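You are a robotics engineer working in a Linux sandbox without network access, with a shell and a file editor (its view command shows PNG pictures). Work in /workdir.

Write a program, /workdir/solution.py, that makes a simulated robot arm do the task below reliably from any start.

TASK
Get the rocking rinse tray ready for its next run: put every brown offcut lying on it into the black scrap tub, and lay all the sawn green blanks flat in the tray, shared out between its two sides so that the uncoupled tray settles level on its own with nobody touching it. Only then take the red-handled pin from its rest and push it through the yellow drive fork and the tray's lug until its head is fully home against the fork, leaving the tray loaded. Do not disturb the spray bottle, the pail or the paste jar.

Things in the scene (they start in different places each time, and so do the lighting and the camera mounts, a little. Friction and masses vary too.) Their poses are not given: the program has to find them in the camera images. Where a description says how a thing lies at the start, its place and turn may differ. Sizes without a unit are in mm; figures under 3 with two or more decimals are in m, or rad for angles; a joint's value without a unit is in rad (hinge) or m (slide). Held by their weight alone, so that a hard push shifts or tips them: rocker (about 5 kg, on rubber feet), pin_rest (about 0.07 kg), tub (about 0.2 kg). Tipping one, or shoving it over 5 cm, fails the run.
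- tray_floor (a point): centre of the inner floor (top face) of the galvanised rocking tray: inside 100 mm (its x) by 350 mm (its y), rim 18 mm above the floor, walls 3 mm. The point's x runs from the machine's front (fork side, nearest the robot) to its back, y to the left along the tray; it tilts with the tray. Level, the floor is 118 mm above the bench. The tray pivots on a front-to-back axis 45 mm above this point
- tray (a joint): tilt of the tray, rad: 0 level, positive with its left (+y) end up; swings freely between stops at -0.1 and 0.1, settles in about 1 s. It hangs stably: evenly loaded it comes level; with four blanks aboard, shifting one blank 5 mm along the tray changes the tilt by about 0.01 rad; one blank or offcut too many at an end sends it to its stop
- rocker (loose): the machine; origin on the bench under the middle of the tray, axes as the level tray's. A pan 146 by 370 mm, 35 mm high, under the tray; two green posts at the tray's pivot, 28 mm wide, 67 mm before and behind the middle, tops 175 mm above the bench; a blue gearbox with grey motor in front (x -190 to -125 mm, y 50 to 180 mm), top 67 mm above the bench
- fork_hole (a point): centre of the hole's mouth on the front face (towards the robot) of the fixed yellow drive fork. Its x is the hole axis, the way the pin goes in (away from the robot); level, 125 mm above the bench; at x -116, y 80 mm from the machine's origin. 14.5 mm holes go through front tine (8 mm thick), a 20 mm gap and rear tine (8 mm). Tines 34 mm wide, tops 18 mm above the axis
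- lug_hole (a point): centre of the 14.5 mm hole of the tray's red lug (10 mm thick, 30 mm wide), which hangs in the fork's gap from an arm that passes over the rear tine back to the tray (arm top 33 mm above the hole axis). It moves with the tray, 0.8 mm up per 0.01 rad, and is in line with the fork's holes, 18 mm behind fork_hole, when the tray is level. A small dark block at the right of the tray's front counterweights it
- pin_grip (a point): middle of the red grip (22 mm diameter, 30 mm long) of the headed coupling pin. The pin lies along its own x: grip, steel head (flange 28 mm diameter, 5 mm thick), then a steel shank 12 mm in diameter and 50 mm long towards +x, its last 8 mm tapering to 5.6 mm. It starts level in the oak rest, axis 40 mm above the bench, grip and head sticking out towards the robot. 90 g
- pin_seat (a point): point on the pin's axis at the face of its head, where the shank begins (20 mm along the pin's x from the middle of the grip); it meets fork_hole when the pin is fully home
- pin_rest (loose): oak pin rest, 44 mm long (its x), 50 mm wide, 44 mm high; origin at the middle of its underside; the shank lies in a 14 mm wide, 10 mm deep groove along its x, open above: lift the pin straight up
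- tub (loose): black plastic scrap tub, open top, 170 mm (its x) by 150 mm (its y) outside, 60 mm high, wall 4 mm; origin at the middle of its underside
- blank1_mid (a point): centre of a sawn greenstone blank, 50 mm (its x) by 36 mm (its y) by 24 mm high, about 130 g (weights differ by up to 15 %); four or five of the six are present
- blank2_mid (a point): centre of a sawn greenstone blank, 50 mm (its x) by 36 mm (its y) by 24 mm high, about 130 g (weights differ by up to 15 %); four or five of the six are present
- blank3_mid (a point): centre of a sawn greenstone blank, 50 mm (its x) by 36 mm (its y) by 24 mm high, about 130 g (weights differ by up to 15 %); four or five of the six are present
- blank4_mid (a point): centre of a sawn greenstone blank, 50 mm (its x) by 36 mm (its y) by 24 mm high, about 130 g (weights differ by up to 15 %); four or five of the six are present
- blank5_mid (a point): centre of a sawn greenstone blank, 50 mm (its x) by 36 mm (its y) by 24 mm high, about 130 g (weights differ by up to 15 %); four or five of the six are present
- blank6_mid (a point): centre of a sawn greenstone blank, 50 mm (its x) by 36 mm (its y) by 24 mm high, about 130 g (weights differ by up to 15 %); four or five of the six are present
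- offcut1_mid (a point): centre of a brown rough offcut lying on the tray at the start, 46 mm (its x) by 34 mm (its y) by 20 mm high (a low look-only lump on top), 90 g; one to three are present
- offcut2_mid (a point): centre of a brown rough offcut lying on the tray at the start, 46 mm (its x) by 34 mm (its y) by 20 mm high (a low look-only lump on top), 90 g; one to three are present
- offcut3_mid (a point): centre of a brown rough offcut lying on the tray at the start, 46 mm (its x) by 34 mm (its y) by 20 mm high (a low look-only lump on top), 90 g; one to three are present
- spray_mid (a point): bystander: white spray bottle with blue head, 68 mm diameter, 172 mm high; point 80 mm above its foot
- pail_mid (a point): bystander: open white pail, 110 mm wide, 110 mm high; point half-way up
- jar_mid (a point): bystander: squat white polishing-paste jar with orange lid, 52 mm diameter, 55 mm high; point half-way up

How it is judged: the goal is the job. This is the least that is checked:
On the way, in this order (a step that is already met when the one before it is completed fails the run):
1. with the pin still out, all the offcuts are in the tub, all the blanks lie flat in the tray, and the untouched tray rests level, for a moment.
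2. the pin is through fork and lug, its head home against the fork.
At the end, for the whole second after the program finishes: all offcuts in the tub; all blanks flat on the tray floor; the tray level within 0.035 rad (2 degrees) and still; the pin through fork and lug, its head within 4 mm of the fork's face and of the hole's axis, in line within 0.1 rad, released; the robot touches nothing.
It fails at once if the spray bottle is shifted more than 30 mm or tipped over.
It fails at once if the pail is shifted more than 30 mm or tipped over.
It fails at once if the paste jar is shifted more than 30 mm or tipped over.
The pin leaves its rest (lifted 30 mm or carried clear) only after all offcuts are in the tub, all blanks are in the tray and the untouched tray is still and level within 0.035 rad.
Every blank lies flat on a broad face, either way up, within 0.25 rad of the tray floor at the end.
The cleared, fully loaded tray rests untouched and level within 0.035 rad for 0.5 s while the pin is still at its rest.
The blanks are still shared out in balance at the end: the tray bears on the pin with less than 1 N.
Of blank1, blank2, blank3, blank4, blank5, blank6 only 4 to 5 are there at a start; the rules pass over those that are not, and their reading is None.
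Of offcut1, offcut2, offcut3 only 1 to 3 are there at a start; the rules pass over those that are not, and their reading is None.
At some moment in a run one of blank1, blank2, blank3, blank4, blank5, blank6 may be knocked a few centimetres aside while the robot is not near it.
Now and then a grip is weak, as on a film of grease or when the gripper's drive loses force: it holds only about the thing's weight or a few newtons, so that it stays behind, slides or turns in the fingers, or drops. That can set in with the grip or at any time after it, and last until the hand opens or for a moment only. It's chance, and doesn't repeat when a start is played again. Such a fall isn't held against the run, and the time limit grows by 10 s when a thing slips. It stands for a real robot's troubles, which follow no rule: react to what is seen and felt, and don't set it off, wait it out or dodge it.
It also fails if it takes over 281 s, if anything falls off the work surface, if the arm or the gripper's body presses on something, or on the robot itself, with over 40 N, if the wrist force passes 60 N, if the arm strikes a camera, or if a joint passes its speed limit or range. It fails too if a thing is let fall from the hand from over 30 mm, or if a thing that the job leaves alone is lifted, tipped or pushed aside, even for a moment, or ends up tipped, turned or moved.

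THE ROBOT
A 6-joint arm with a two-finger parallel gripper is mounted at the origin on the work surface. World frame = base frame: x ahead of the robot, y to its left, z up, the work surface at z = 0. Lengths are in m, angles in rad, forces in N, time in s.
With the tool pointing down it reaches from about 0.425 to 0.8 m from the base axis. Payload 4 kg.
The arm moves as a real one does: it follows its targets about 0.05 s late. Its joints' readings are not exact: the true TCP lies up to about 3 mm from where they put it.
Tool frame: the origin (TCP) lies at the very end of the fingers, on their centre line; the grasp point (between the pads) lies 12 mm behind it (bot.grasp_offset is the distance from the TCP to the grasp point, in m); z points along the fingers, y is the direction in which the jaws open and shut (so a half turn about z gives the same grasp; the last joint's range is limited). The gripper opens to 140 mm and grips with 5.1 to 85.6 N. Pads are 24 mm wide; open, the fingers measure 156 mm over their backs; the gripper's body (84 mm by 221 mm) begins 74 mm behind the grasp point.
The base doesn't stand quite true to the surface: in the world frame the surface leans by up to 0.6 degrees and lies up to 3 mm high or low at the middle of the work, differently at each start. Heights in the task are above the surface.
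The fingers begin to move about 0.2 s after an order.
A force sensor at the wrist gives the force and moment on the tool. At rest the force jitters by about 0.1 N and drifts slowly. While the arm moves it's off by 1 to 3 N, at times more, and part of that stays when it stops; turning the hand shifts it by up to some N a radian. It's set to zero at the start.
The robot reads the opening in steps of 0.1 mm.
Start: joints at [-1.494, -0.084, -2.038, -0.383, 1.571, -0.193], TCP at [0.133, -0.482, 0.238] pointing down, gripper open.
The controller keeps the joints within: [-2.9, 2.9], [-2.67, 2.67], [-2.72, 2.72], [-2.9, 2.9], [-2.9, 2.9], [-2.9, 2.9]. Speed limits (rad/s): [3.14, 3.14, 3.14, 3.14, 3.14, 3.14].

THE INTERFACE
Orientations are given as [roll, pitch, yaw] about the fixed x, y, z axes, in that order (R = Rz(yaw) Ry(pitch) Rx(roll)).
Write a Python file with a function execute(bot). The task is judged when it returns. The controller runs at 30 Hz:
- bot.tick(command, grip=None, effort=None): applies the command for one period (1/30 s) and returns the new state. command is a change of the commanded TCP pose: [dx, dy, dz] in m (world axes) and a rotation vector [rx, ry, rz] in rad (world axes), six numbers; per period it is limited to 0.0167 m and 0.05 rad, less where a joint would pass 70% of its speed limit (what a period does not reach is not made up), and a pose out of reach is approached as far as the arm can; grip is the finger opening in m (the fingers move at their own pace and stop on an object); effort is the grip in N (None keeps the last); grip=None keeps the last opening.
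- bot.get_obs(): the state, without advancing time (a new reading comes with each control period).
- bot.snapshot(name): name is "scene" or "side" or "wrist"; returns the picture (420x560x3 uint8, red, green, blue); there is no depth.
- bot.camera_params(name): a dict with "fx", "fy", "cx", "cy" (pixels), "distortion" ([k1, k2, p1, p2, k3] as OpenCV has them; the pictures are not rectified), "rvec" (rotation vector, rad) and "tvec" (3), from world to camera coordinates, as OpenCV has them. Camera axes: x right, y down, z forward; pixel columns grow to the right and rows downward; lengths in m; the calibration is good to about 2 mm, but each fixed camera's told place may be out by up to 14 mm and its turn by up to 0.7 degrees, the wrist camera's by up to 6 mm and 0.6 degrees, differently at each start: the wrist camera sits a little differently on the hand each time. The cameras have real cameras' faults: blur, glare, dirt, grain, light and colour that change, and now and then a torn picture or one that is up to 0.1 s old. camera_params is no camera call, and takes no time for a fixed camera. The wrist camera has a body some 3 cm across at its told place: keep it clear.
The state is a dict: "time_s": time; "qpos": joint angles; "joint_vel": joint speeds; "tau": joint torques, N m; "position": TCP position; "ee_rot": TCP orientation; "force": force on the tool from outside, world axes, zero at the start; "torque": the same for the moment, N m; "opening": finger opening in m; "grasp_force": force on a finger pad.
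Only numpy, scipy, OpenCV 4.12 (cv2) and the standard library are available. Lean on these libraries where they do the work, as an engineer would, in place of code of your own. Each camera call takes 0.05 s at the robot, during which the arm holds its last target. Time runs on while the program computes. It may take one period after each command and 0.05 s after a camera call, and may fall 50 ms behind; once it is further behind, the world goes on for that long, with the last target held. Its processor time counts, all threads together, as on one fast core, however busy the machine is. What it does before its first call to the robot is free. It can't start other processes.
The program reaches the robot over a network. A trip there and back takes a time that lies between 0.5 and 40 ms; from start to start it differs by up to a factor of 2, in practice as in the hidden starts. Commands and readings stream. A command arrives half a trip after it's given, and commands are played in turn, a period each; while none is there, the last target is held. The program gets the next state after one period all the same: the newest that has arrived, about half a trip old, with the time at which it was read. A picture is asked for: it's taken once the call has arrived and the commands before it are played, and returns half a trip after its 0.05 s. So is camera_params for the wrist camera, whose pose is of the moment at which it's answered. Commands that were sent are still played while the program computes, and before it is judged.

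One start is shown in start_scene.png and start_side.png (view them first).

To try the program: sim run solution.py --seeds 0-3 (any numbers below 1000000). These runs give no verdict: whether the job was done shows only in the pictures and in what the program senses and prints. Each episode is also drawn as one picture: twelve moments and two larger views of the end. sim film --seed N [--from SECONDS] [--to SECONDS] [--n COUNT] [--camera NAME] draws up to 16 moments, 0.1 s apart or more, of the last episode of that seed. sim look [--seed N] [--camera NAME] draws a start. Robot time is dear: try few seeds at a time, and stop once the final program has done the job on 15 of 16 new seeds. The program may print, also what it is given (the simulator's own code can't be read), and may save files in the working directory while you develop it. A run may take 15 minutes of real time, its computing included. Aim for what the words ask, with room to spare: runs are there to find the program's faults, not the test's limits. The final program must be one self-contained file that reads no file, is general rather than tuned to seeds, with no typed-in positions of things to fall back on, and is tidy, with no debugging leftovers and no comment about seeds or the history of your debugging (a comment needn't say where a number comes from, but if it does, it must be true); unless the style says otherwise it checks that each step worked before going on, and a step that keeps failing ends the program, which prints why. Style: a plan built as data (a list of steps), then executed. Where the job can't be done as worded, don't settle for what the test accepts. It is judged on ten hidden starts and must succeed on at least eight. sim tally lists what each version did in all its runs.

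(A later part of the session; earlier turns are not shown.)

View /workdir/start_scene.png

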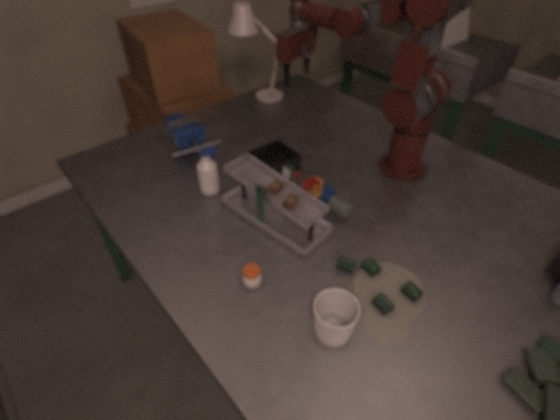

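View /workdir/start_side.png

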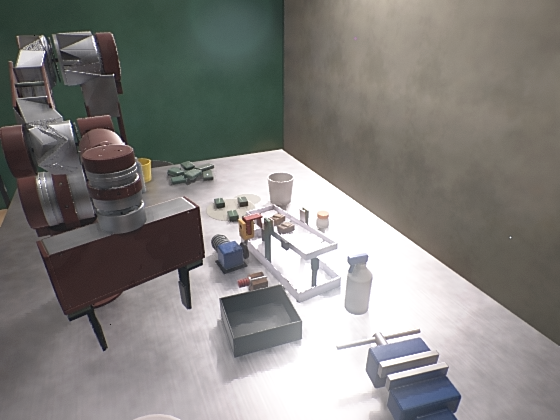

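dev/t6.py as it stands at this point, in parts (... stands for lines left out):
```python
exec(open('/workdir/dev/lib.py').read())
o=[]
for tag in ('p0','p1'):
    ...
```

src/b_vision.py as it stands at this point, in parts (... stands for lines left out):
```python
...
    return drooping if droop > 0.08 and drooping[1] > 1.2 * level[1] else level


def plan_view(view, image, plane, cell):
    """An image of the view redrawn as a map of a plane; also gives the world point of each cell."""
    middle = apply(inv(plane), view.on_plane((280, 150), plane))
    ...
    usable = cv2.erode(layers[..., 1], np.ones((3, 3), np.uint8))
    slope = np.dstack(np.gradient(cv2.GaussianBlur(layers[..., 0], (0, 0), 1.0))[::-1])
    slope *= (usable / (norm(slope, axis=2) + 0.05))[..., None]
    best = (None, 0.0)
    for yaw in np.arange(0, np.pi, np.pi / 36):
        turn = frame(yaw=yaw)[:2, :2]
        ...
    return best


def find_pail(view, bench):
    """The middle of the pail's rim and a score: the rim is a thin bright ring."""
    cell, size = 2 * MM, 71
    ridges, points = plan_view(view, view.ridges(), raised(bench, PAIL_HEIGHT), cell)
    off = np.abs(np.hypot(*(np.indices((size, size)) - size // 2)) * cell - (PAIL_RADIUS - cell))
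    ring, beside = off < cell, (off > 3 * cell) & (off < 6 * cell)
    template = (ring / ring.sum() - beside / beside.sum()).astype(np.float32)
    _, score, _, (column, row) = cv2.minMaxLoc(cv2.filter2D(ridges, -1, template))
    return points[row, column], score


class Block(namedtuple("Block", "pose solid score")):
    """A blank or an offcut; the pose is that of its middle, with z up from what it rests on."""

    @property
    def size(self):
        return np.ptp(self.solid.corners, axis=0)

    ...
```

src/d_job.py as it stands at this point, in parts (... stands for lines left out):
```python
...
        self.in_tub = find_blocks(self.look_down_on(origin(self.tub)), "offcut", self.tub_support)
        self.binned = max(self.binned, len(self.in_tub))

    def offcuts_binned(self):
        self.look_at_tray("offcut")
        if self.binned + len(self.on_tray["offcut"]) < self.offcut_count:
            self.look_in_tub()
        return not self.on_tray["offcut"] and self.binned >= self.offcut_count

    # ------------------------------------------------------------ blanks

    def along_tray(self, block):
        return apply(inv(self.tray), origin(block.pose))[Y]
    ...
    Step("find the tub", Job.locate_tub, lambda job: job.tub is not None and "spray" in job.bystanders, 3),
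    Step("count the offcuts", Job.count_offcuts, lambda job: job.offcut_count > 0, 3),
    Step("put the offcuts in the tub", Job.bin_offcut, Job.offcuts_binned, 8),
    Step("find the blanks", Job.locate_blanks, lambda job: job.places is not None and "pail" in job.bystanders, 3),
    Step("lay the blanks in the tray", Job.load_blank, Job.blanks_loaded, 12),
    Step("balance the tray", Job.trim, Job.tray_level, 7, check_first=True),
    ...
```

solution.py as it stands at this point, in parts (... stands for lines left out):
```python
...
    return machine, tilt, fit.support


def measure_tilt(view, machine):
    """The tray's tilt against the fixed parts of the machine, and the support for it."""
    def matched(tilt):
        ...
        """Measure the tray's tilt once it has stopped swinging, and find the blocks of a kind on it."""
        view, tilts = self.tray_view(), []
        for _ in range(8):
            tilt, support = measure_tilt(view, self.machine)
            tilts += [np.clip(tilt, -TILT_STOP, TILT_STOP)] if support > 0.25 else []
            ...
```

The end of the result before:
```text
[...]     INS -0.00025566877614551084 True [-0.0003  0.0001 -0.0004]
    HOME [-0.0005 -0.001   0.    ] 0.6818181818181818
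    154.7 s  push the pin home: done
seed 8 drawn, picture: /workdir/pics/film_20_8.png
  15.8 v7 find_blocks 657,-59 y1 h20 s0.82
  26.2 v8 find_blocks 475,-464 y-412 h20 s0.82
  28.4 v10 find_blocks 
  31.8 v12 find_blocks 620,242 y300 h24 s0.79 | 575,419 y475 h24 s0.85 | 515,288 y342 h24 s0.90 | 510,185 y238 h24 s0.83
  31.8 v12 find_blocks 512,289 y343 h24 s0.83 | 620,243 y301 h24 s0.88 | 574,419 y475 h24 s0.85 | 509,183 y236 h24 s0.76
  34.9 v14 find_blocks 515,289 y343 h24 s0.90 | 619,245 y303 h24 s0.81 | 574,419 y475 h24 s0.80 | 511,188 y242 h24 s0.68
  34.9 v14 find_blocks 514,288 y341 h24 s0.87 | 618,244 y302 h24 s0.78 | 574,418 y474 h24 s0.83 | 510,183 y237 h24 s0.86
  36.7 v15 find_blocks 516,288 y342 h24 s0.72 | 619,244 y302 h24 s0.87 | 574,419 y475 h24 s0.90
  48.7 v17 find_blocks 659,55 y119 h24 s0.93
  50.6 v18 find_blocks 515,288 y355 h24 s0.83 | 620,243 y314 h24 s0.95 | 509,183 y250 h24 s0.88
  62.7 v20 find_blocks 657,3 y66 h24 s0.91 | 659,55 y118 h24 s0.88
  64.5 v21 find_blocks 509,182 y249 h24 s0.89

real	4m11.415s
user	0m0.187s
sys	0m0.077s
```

```bash
cd /workdir; grep pail data/r{4,6,7,8}.txt; cat > dev/ends.py <<'E'
exec(open('/workdir/dev/lib.py').read())
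import os
o=[]
for s in sys.argv[1:]:
    f=max(glob.glob(f'pics/film_*_{s}.png'),key=os.path.getmtime);im=cv2.imread(f)[675:];cv2.putText(im,'seed '+s,(250,440),0,1,(0,255,255),2);o.append(im)
    L=load(s);T=L['T'];g=T[:,11];held=(T[:,10]<.0225)&(T[:,10]>.02)&(g>.5)
    tl=[l.split('[')[1].split()[0] for l in open(f'data/r{s}.txt') if 'measure_tilt' in l]
    print(s,'pin force',np.percentile(g[held],[3,10,50,90]).round(1) if held.any() else None,'q range',T[:,12:18].min(0).round(2),T[:,12:18].max(0).round(2),'tilts',tl[-7::2])
mont(o,'dev/a.png',2,.8)
E
python3 dev/ends.py 4 5 6 7 8; python3 - <<'E'
exec(open('/workdir/dev/lib.py').read())
L=load(7);T=L['T'];print(T[T[:,0]>134.6][::4,[0,11]][:30].T.round(1))
E
```

View /workdir/dev/a.png

```text
data/r4.txt:  45.7 v15 find_pail (array([0.6804, 0.3281, 0.1142]), 0.54)
data/r4.txt: 116.3 v32 find_pail (array([0.6808, 0.3268, 0.1142]), 0.59)
data/r6.txt:  31.8 v12 find_pail (array([0.6927, 0.2419, 0.1133]), 0.54)
data/r6.txt:  34.9 v14 find_pail (array([0.6926, 0.2431, 0.1133]), 0.53)
data/r6.txt: 105.9 v31 find_pail (array([0.6947, 0.2424, 0.1133]), 0.55)
data/r7.txt:  47.5 v15 find_pail (array([0.7431, 0.3002, 0.1201]), 0.31)
data/r7.txt: 116.9 v32 find_pail (array([0.7433, 0.3029, 0.1201]), 0.26)
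data/r8.txt:  55.9 v18 find_pail (array([0.7494, 0.2954, 0.1096]), 0.59)
data/r8.txt: 116.0 v32 find_pail (array([0.7496, 0.2964, 0.1095]), 0.58)
4 pin force [59.3 59.3 59.3 59.3] q range [-1.49 -0.4  -2.33 -1.34  1.4  -0.37] [ 0.74  0.91 -1.24 -0.14  1.66  2.03] tilts ['-0.0986', '0.0181', '0.0182', '0.0006']
5 pin force [15.4 60.  60.  60. ] q range [-1.49 -0.4  -2.4  -1.32  1.4  -0.95] [ 0.61  0.95 -1.19 -0.09  1.66  2.04] tilts ['-0.0994', '0.0165', '0.0162', '-0.004']
6 pin force [59.1 60.  60.  60. ] q range [-1.49 -0.49 -2.52 -1.99  1.4  -1.94] [ 0.57  1.1  -1.27 -0.13  1.67  2.03] tilts ['-0.1054', '0.0165', '0.0164', '-0.0028']
7 pin force [60. 60. 60. 60.] q range [-1.49 -0.4  -2.37 -1.27  1.4  -1.78] [ 0.56  0.9  -1.28 -0.09  1.66  2.43] tilts ['-0.1165', '0.0473', '0.0476', '-0.0017']
8 pin force [59.9 59.9 59.9 59.9] q range [-1.49 -0.4  -2.48 -1.2   1.4  -0.84] [ 0.73  1.01 -1.15 -0.17  1.66  2.02] tilts ['-0.0183', '-0.0184', '0.0087', '-0.0053']
[[134.6 134.8 134.9 135.  135.2 135.3 135.4 135.6 135.7 135.8 136.  136.1 136.2 136.4 136.5 136.6 136.8 136.9 137.  137.2 137.3 137.4 137.6 137.7 137.8 138.
  138.1 138.2 138.4 138.5]
 [  0.    0.    0.    0.    0.   60.   60.    9.7   7.9  60.   60.   60.   60.   60.   60.   60.   60.   60.   60.   60.   60.   60.   60.   60.   60.   60.
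   60.   60.   60.   60. ]]
```

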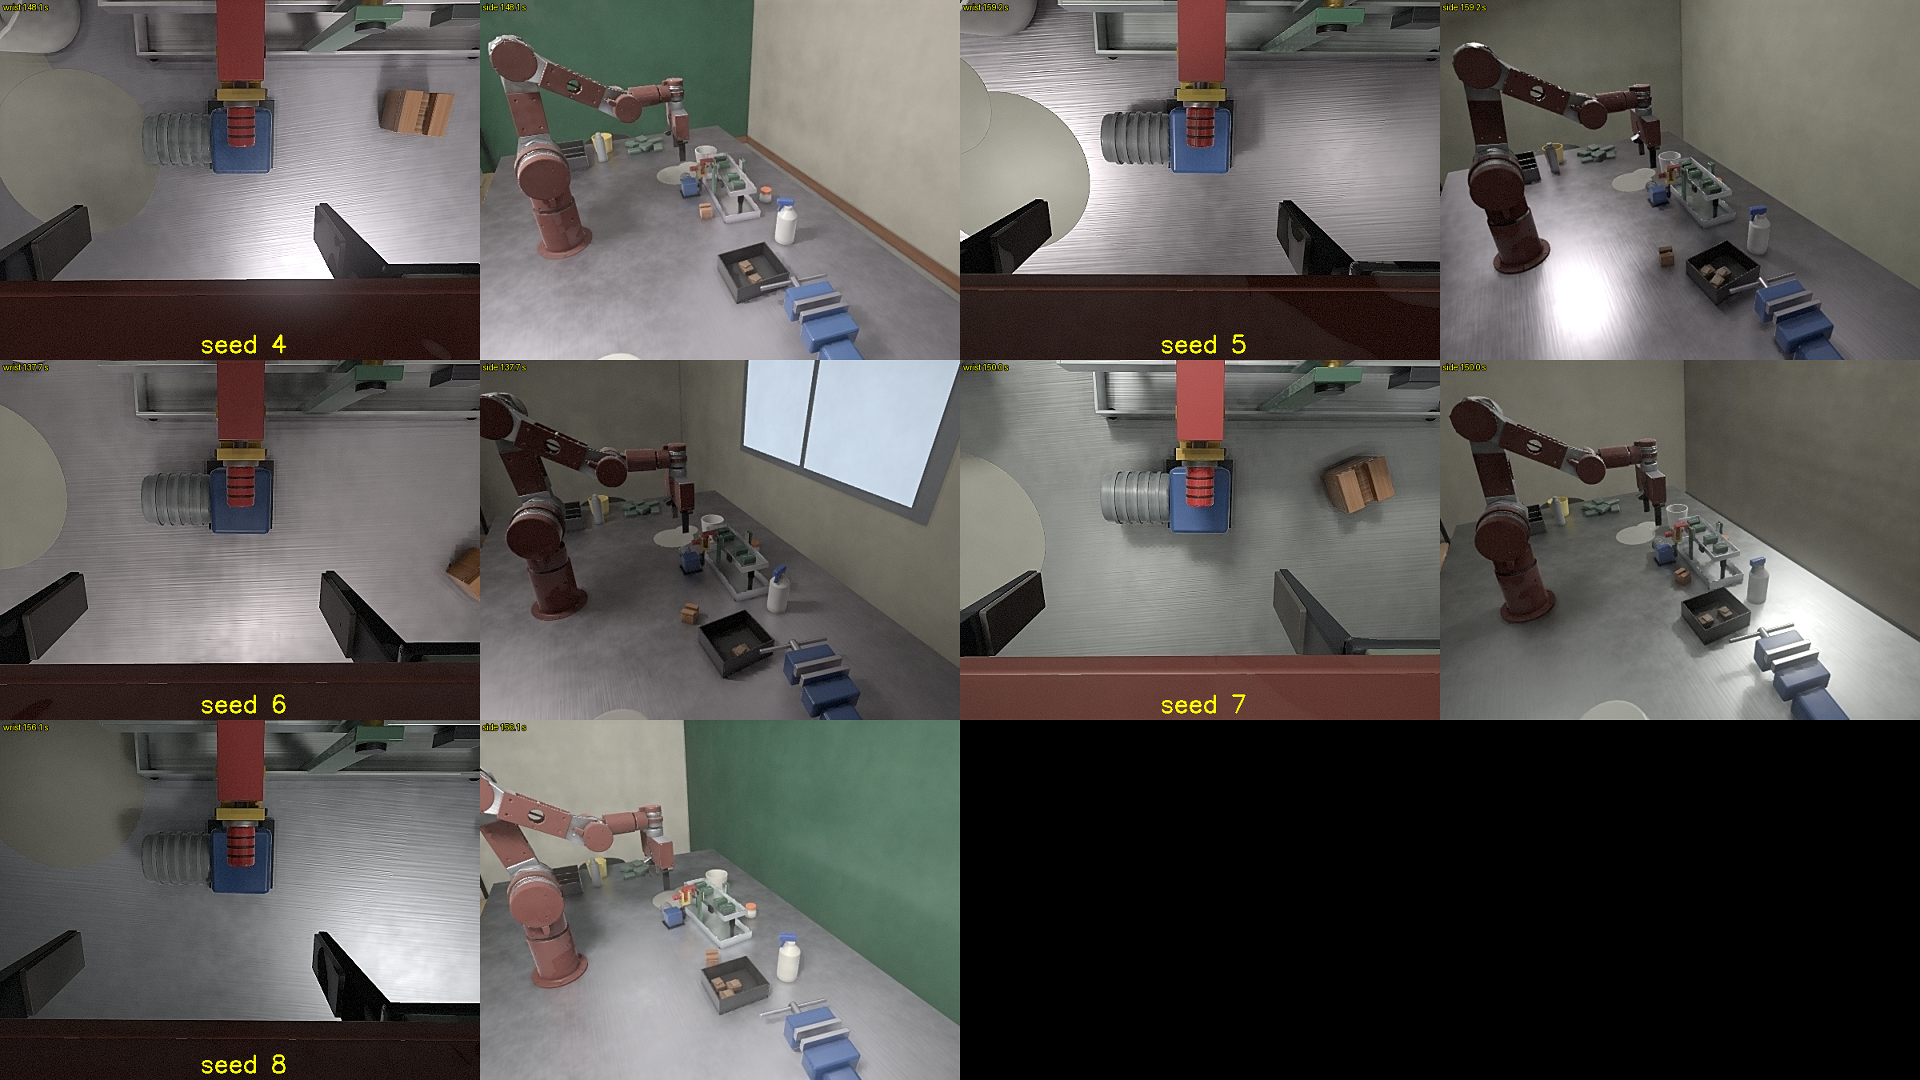

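```bash
cd /workdir; for s in 0 1 4 5 6 7 8; do grep -E 'fit_mount' data/r$s.txt; grep measure_tilt data/r$s.txt | awk -F'[][]' '{split($2,a," ");printf "%s(%.2f) ",a[1],a[2]}' | awk '{for(i=2;i<=NF;i+=2)printf "%s ",$i;print ""}'; grep fit_pin data/r$s.txt; done; python3 - <<'E'
exec(open('/workdir/dev/lib.py').read())
L=load(7);M=L['machine'];o=[draw(L['v'](i),machine_bodies(M,measure_tilt(L['v'](k),M)[0]))[:640] for i,k in ((2,5),(3,5),(4,5),(5,5),(25,25))]+[draw(L['v'](14),[])[:640]];mont(o,'dev/a.png',2,.85)
L=load(6);T=L['T'];i=np.where((T[:,0]>76)&(T[:,11]>3))[0][0];ticks(L,T[i,0]-1.2,T[i,0]+2,5)
E
```

View /workdir/dev/a.png

```text
  13.3 v5 fit_mount (array([ 0.6192, -0.1483,  0.0033,  0.0037,  0.0014, -0.1451]), -0.0215, 0.6)
-0.022(0.64) -0.0085(0.66) -0.1032(0.64) -0.0184(0.62) -0.1023(0.61) 0.0049(0.61) 0.0065(0.60) 
 118.3 v37 fit_pin (array([ 0.4239, -0.1557,  0.0433,  0.0039,  0.0001,  0.1902]), np.float64(0.03982462481608026), np.float64(0.6593406593406593))
 145.4 v41 fit_pin (array([0.3608, 0.4309, 0.0237, 0.0032, 0.0468, 0.8525]), np.float64(0.01798294202277396), np.float64(0.6666666666666666))
 173.4 v45 fit_pin (array([0.3607, 0.4312, 0.0237, 0.0032, 0.0524, 0.852 ]), np.float64(0.017910113564052806), np.float64(0.6352941176470588))
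 200.8 v49 fit_pin (array([0.3603, 0.4311, 0.0238, 0.0032, 0.0494, 0.8499]), np.float64(0.018033084607390393), np.float64(0.6222222222222222))
  13.8 v5 fit_mount (array([ 0.6279, -0.0161,  0.0007,  0.0006,  0.0073,  0.1308]), 0.0535, 0.64)
0.0531(0.64) 0.097(0.66) 0.0068(0.65) 0.0002(0.69) -0.1097(0.69) 0.0019(0.67) -0.1093(0.69) 0.0167(0.67) -0.0123(0.69) -0.0123(0.69) -0.0007(0.69) 
 142.2 v39 fit_pin (array([ 0.4494, -0.1958,  0.0423, -0.0002,  0.0073,  0.0247]), np.float64(0.040184481135887413), np.float64(0.5934065934065934))
  13.4 v5 fit_mount (array([ 0.6657,  0.031 ,  0.0047, -0.0019,  0.0031, -0.1293]), -0.0988, 0.68)
-0.1004(0.74) -0.1002(0.74) 0.0018(0.82) -0.0991(0.76) -0.099(0.76) -0.0991(0.75) -0.0986(0.76) 0.0181(0.76) 0.0182(0.78) 0.0006(0.80) 
 130.0 v38 fit_pin (array([ 0.4796, -0.0522,  0.0455, -0.0021,  0.003 , -0.1894]), np.float64(0.040074233606039636), np.float64(0.6344086021505376))
  13.4 v5 fit_mount (array([ 0.7094,  0.0028,  0.0006,  0.0065, -0.0016, -0.0675]), 0.0139, 0.66)
0.0144(0.77) -0.1014(0.75) -0.0094(0.74) -0.0051(0.75) -0.1009(0.75) -0.1009(0.75) -0.1007(0.75) -0.0994(0.73) 0.0165(0.76) 0.0162(0.75) -0.004(0.76) 
 140.7 v39 fit_pin (array([ 0.3842, -0.2605,  0.0381,  0.0066, -0.0004, -0.2498]), np.float64(0.03979769051726418), np.float64(0.6444444444444445))
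  13.8 v5 fit_mount (array([ 0.6541, -0.0592,  0.0031,  0.0014,  0.0065, -0.0411]), -0.0023, 0.67)
-0.0025(0.79) -0.0032(0.81) -0.105(0.76) -0.1055(0.73) -0.1052(0.74) -0.1054(0.75) 0.0165(0.81) 0.0164(0.82) -0.0028(0.80) 
 120.1 v37 fit_pin (array([ 0.3608, -0.2307,  0.0446, -0.0032,  0.0058, -0.7595]), np.float64(0.03991985512036862), np.float64(0.6555555555555556))
  13.6 v5 fit_mount (array([ 0.7001, -0.0524,  0.0029,  0.0198, -0.0061, -0.0747]), -0.002, 0.62)
-0.0025(0.74) -0.0985(0.64) -0.0141(0.73) -0.014(0.73) -0.1167(0.74) -0.1171(0.74) -0.1165(0.74) 0.0473(0.71) 0.0476(0.71) -0.0017(0.73) 
 131.1 v38 fit_pin (array([ 0.509 , -0.1498,  0.0394,  0.016 , -0.0133,  0.3203]), np.float64(0.03979986033081947), np.float64(0.6373626373626373))
  13.6 v5 fit_mount (array([ 0.6193,  0.0499,  0.0009, -0.0051,  0.0013,  0.0835]), 0.009, 0.64)
0.0098(0.78) 0.0098(0.78) 0.1082(0.75) 0.0025(0.76) -0.0989(0.76) -0.0989(0.76) -0.0989(0.77) -0.0183(0.79) -0.0184(0.77) 0.0087(0.78) -0.0053(0.76) 
 138.2 v40 fit_pin (array([ 0.4597, -0.1833,  0.0423, -0.0052, -0.0012, -0.3786]), np.float64(0.039971208871424926), np.float64(0.5934065934065934))
81.81 [625.9 242.7  33.7] [-0.2  0.   1.2] [-1.8 -0.8 -0.3] 81.7 0.0
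81.97 [625.9 242.7  28.7] [-0.1  0.1  1.2] [-1.5 -0.  -0.2] 81.7 0.0
82.14 [625.9 242.7  23.7] [0.1 0.1 1.4] [-1.4 -0.5 -0.6] 81.7 0.0
82.31 [625.9 242.7  18.7] [0.1 0.2 1.5] [-1.6 -0.3 -0.8] 81.7 0.0
82.47 [625.9 242.7  14.1] [0.1 0.2 1.1] [-0.5  0.1 -0.8] 81.7 0.0
82.64 [625.9 242.7  13.2] [-0.1  0.1 -0.5] [-1.3  0.1 -0.7] 81.7 0.0
82.81 [625.9 242.7  13.2] [ 0.1  0.1 -0.2] [-1.4  0.1 -0.5] 81.7 0.0
82.97 [625.9 242.7  13.2] [ 0.1  0.1 -0.3] [-1.3 -0.3 -0.4] 62.7 0.0
83.14 [625.9 242.7  13.2] [ 0.1  0.2 -0.2] [-1.2 -0.2 -0.4] 60.4 10.0
83.31 [625.3 242.6  13.2] [ 0.6  0.2 -0.2] [-1.2 -0.  -1.3] 60.4 10.0
83.47 [620.1 241.6  13.4] [ 2.4  0.6 -0.1] [-0.8  0.5 -1.5] 60.4 10.0
83.64 [613.7 240.4  13.7] [ 2.1  0.6 -0.1] [-0.3 -0.7 -2.7] 60.4 10.0
83.81 [607.3 239.2  13.9] [2.2 0.6 0.1] [-0.6 -1.2 -1.4] 60.4 10.0
83.97 [600.9 238.   14.2] [2.2 0.6 0.1] [-0.9 -0.8 -2. ] 60.4 10.0
84.14 [594.5 236.7  14.4] [2.2 0.6 0.1] [-1.4 -0.2 -1.7] 60.4 10.0
84.31 [588.1 235.5  14.7] [2.2 0.6 0.1] [-0.8 -0.2 -1.5] 60.4 10.0
84.47 [581.7 234.3  15. ] [2.2 0.6 0.1] [-1.  -0.7 -2. ] 60.4 10.0
84.64 [575.3 233.1  15.2] [2.3 0.6 0.1] [-0.3  0.1 -1.5] 60.4 10.0
84.81 [569.  231.9  15.5] [2.1 0.5 0.1] [-1.2 -0.2 -1.4] 60.4 10.0
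84.97 [566.9 231.5  15.5] [ 0.1  0.2 -0. ] [-1.3 -0.1 -1.7] 60.4 10.0
```

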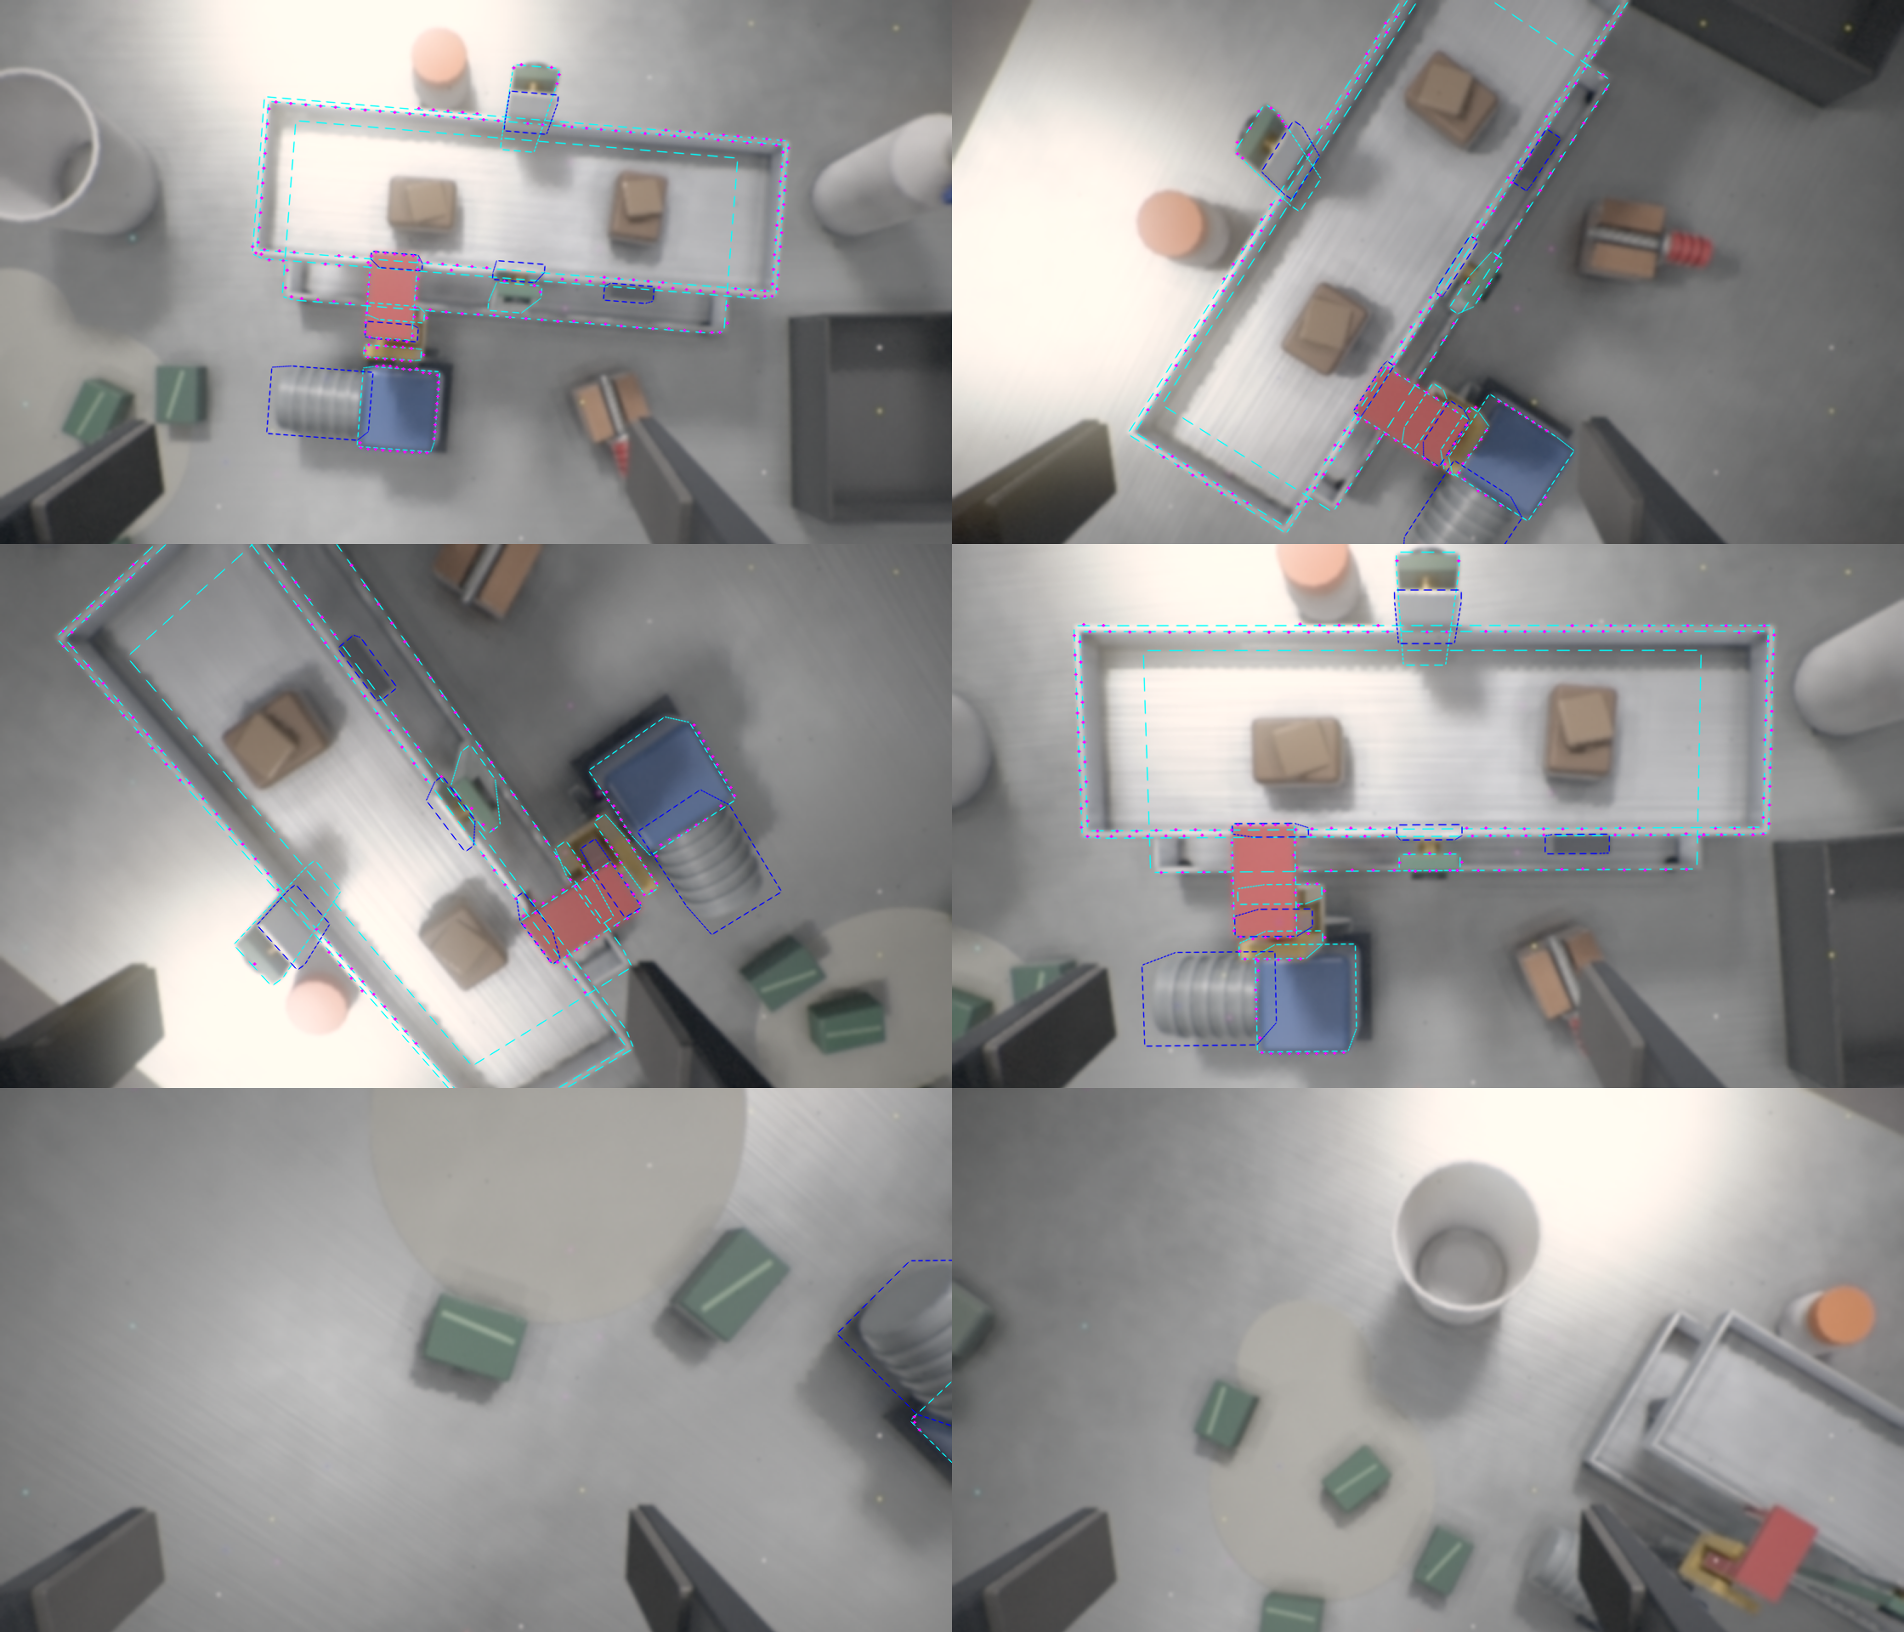

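```bash
cd /workdir; python3 - <<'E'
exec(open('dev/ed.py').read())
with F('b_vision.py') as f:
    f.between("def plan_view","    best = (None, 0.0)",'''def plan_slopes(view, plane, cell):
    """The view redrawn as a map of a plane: each cell's brightness slope (at most 1 long) and world point."""
    middle = apply(inv(plane), view.on_plane((280, 150), plane))
    steps = np.arange(-0.4, 0.4, cell)
    points = apply(plane, middle + np.stack(np.meshgrid(steps, steps, 0), -1)[:, :, 0])
    brightness, clear = cv2.split(sample_at(np.dstack([view.brightness, view.clear]), view.project(points)))
    slope = np.dstack(np.gradient(cv2.GaussianBlur(brightness, (0, 0), 1.0))[::-1])
    weight = cv2.erode(clear, np.ones((5, 5), np.uint8)) / (norm(slope, axis=2) + 0.04)
    return slope * weight[..., None], points


def find_tub(view, bench):
    """The tub's pose and a score, from its rim: a rectangle that is dark inside along all four sides."""
    cell, size = 3 * MM, 85
    slope, points = plan_slopes(view, raised(bench, TUB_HEIGHT), cell)
''')
    f.between("def find_pail","class Block",'''def find_pail(view, bench):
    """The middle of the pail's rim and a score: the rim is a round edge, and mostly a thin bright line."""
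    cell, size = 2 * MM, 71
    slope, points = plan_slopes(view, raised(bench, PAIL_HEIGHT), cell)
    rows, columns = np.indices((size, size)) - size // 2
    off = np.hypot(rows, columns) - PAIL_RADIUS / cell
    edge, line, beside = np.abs(off) < 0.8, np.abs(off + 1) < 1, np.abs(np.abs(off + 1) - 4.5) < 1.5
    bearing, radial = 2 * np.arctan2(slope[..., 1], slope[..., 0]), 2 * np.arctan2(rows, columns)
    scores = cv2.filter2D(sample_at(view.ridges(), view.project(points)), -1, line / line.sum() - beside / beside.sum())
    for wave in (np.cos, np.sin):
        scores += cv2.filter2D(norm(slope, axis=2) * wave(bearing), -1, edge * wave(radial) / edge.sum())
    _, score, _, (column, row) = cv2.minMaxLoc(scores)
    return points[row, column], score


''')
with F('d_job.py') as f:
    f.r("    # ------------------------------------------------------------ blanks\n",'''    def set_level(self):
        """The empty tray hangs level, and shows the machine's roll better than the machine's own edges do."""
        if abs(self.tilt) > 0.03:
            self.look_at_tray("offcut", steady=0.002)
        if abs(self.tilt) > 0.03:
            raise Setback("the emptied tray does not hang level")
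        self.machine, self.tilt = self.tray @ frame(z=-FLOOR_HEIGHT), 0.0

    # ------------------------------------------------------------ blanks
''')
    f.r('''    Step("find the blanks"''','''    Step("take the level from the empty tray", Job.set_level, lambda job: job.tilt == 0, 2),
    Step("find the blanks"''')
    f.r('''    def offcuts_binned(self):
        self.look_at_tray("offcut")''','''    def offcuts_binned(self):
        self.look_at_tray("offcut", steady=0.002)''')
E
python3 - <<'E'
exec(open('/workdir/dev/lib.py').read())
import re
for s in (0,1,4,5,6,7,8):
    L=load(s);M=L['machine'];b=M@frame(yaw=-heading(M[:,0]));i=int(re.search(r'v(\d+) find_pail',open(f'data/r{s}.txt').read())[1])
    print(s,[(p[:2].round(3).tolist(),round(sc,2)) for p,sc in (find_pail(L['v'](k),b) for k in (i-1,i,0))],round(find_tub(L['v'](0),b)[1],2))
    for w in (None,2,3,4):
        L=load(s,False);V=[L['v'](k) for k in (2,3,4,5)];M0,t0,_=find_machine(V[0]);keep=MACHINE[:]
        if w: MACHINE.append(box((-73+w,73-w),(-185+w,185-w),(35.1,35.2),'steel',14*MM))
        M1,t1,sp=fit_mount(V,M0,t0);print('   ',w,p6(M1),round(sp,3),round(measure_tilt(L['v'](i-2),M1)[0],4));MACHINE[:]=keep
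L=load(6);a,b=L['v'](23),L['v'](26);print(L['views'][23]['t'],L['views'][26]['t'])
mont([draw(a,[],1),draw(b,[],1),(128+4*(a.rgb/a.rgb.mean()-b.rgb/b.rgb.mean())*a.rgb.mean()).clip(0,255).astype('uint8')],'dev/a.png',3)
E
```

View /workdir/dev/a.png

```text
0 [([0.763, 0.252], 1.17), ([0.765, 0.251], 0.68), ([0.514, -0.468], 0.44)] 0.75
    None [ 0.6188 -0.1484  0.0037  0.0042  0.0024 -0.1464] 0.559 -0.01
    2 [ 0.6191 -0.1484  0.0034  0.0038  0.0016 -0.1455] 0.557 -0.0084
    3 [ 0.6193 -0.1484  0.0043  0.0042 -0.0011 -0.1464] 0.539 -0.0099
    4 [ 0.619  -0.1484  0.0043  0.0041  0.001  -0.1462] 0.567 -0.01
1 [([0.751, 0.31], 1.34), ([0.749, 0.309], 0.6), ([0.382, -0.422], 0.38)] 0.8
    None [ 0.628  -0.0164  0.0007 -0.001   0.0072  0.1314] 0.644 0.0017
    2 [ 0.6286 -0.0161  0.0006  0.      0.0026  0.1313] 0.634 0.0002
    3 [ 0.6283 -0.0164  0.0007 -0.0017  0.0052  0.1315] 0.669 0.0019
    4 [ 0.6278 -0.0164  0.0008 -0.0013  0.0087  0.1312] 0.663 0.0019
4 [([0.68, 0.328], 1.23), ([0.68, 0.326], 0.92), ([0.51, -0.406], 0.42)] 0.82
    None [ 0.6657  0.031   0.0047 -0.0021  0.0031 -0.1292] 0.684 0.002
    2 [ 0.666   0.0311  0.0047 -0.001   0.001  -0.1289] 0.635 0.001
    3 [ 0.666   0.0311  0.0048 -0.0008  0.0009 -0.1292] 0.685 0.0007
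    4 [ 0.6655  0.0309  0.0047 -0.0021  0.0043 -0.1298] 0.699 0.002
5 [([0.72, 0.298], 1.45), ([0.72, 0.297], 0.79), ([0.507, -0.402], 0.38)] 0.77
    None [ 0.7094  0.0027  0.0006  0.0058 -0.0016 -0.0675] 0.654 -0.0044
    2 [ 0.7101  0.0027  0.0003  0.0051 -0.0062 -0.0681] 0.643 -0.0036
    3 [ 0.7099  0.0028  0.0004  0.0057 -0.0048 -0.067 ] 0.664 -0.0048
    4 [ 0.7091  0.0029  0.0006  0.0066  0.0003 -0.0675] 0.673 -0.0056
6 [([0.693, 0.242], 1.19), ([0.694, 0.242], 1.14), ([0.467, -0.411], 0.38)] 0.83
    None [ 0.654  -0.0592  0.0031  0.0013  0.0072 -0.0405] 0.674 -0.0031
    2 [ 0.6546 -0.0582  0.003   0.0075  0.0036 -0.041 ] 0.65 -0.0097
    3 [ 0.6545 -0.0586  0.003   0.0046  0.0037 -0.0407] 0.679 -0.0069
    4 [ 0.6538 -0.059   0.003   0.0022  0.0087 -0.0395] 0.683 -0.0044
7 [([0.743, 0.3], 0.75), ([0.743, 0.303], 0.58), ([0.498, -0.368], 0.45)] 0.8
    None [ 0.7001 -0.0523  0.0029  0.0198 -0.0059 -0.0746] 0.623 -0.0142
    2 [ 0.7001 -0.0525  0.0029  0.0195 -0.0061 -0.0769] 0.593 -0.0132
    3 [ 0.7003 -0.0522  0.0028  0.0203 -0.0071 -0.0738] 0.612 -0.0149
    4 [ 0.6999 -0.0524  0.0029  0.0192 -0.0048 -0.0732] 0.63 -0.014
8 [([0.749, 0.295], 1.15), ([0.751, 0.296], 0.65), ([0.492, -0.342], 0.43)] 0.81
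    None [ 0.6192  0.0499  0.0009 -0.0052  0.0019  0.0835] 0.646 0.0026
    2 [ 0.6198  0.0501  0.0009 -0.0043 -0.0023  0.0838] 0.619 0.0018
    3 [ 0.6197  0.0501  0.0009 -0.0045 -0.0013  0.0841] 0.651 0.0018
    4 [ 0.619   0.05    0.0009 -0.0043  0.0034  0.0829] 0.656 0.0018
76.325 88.075
```

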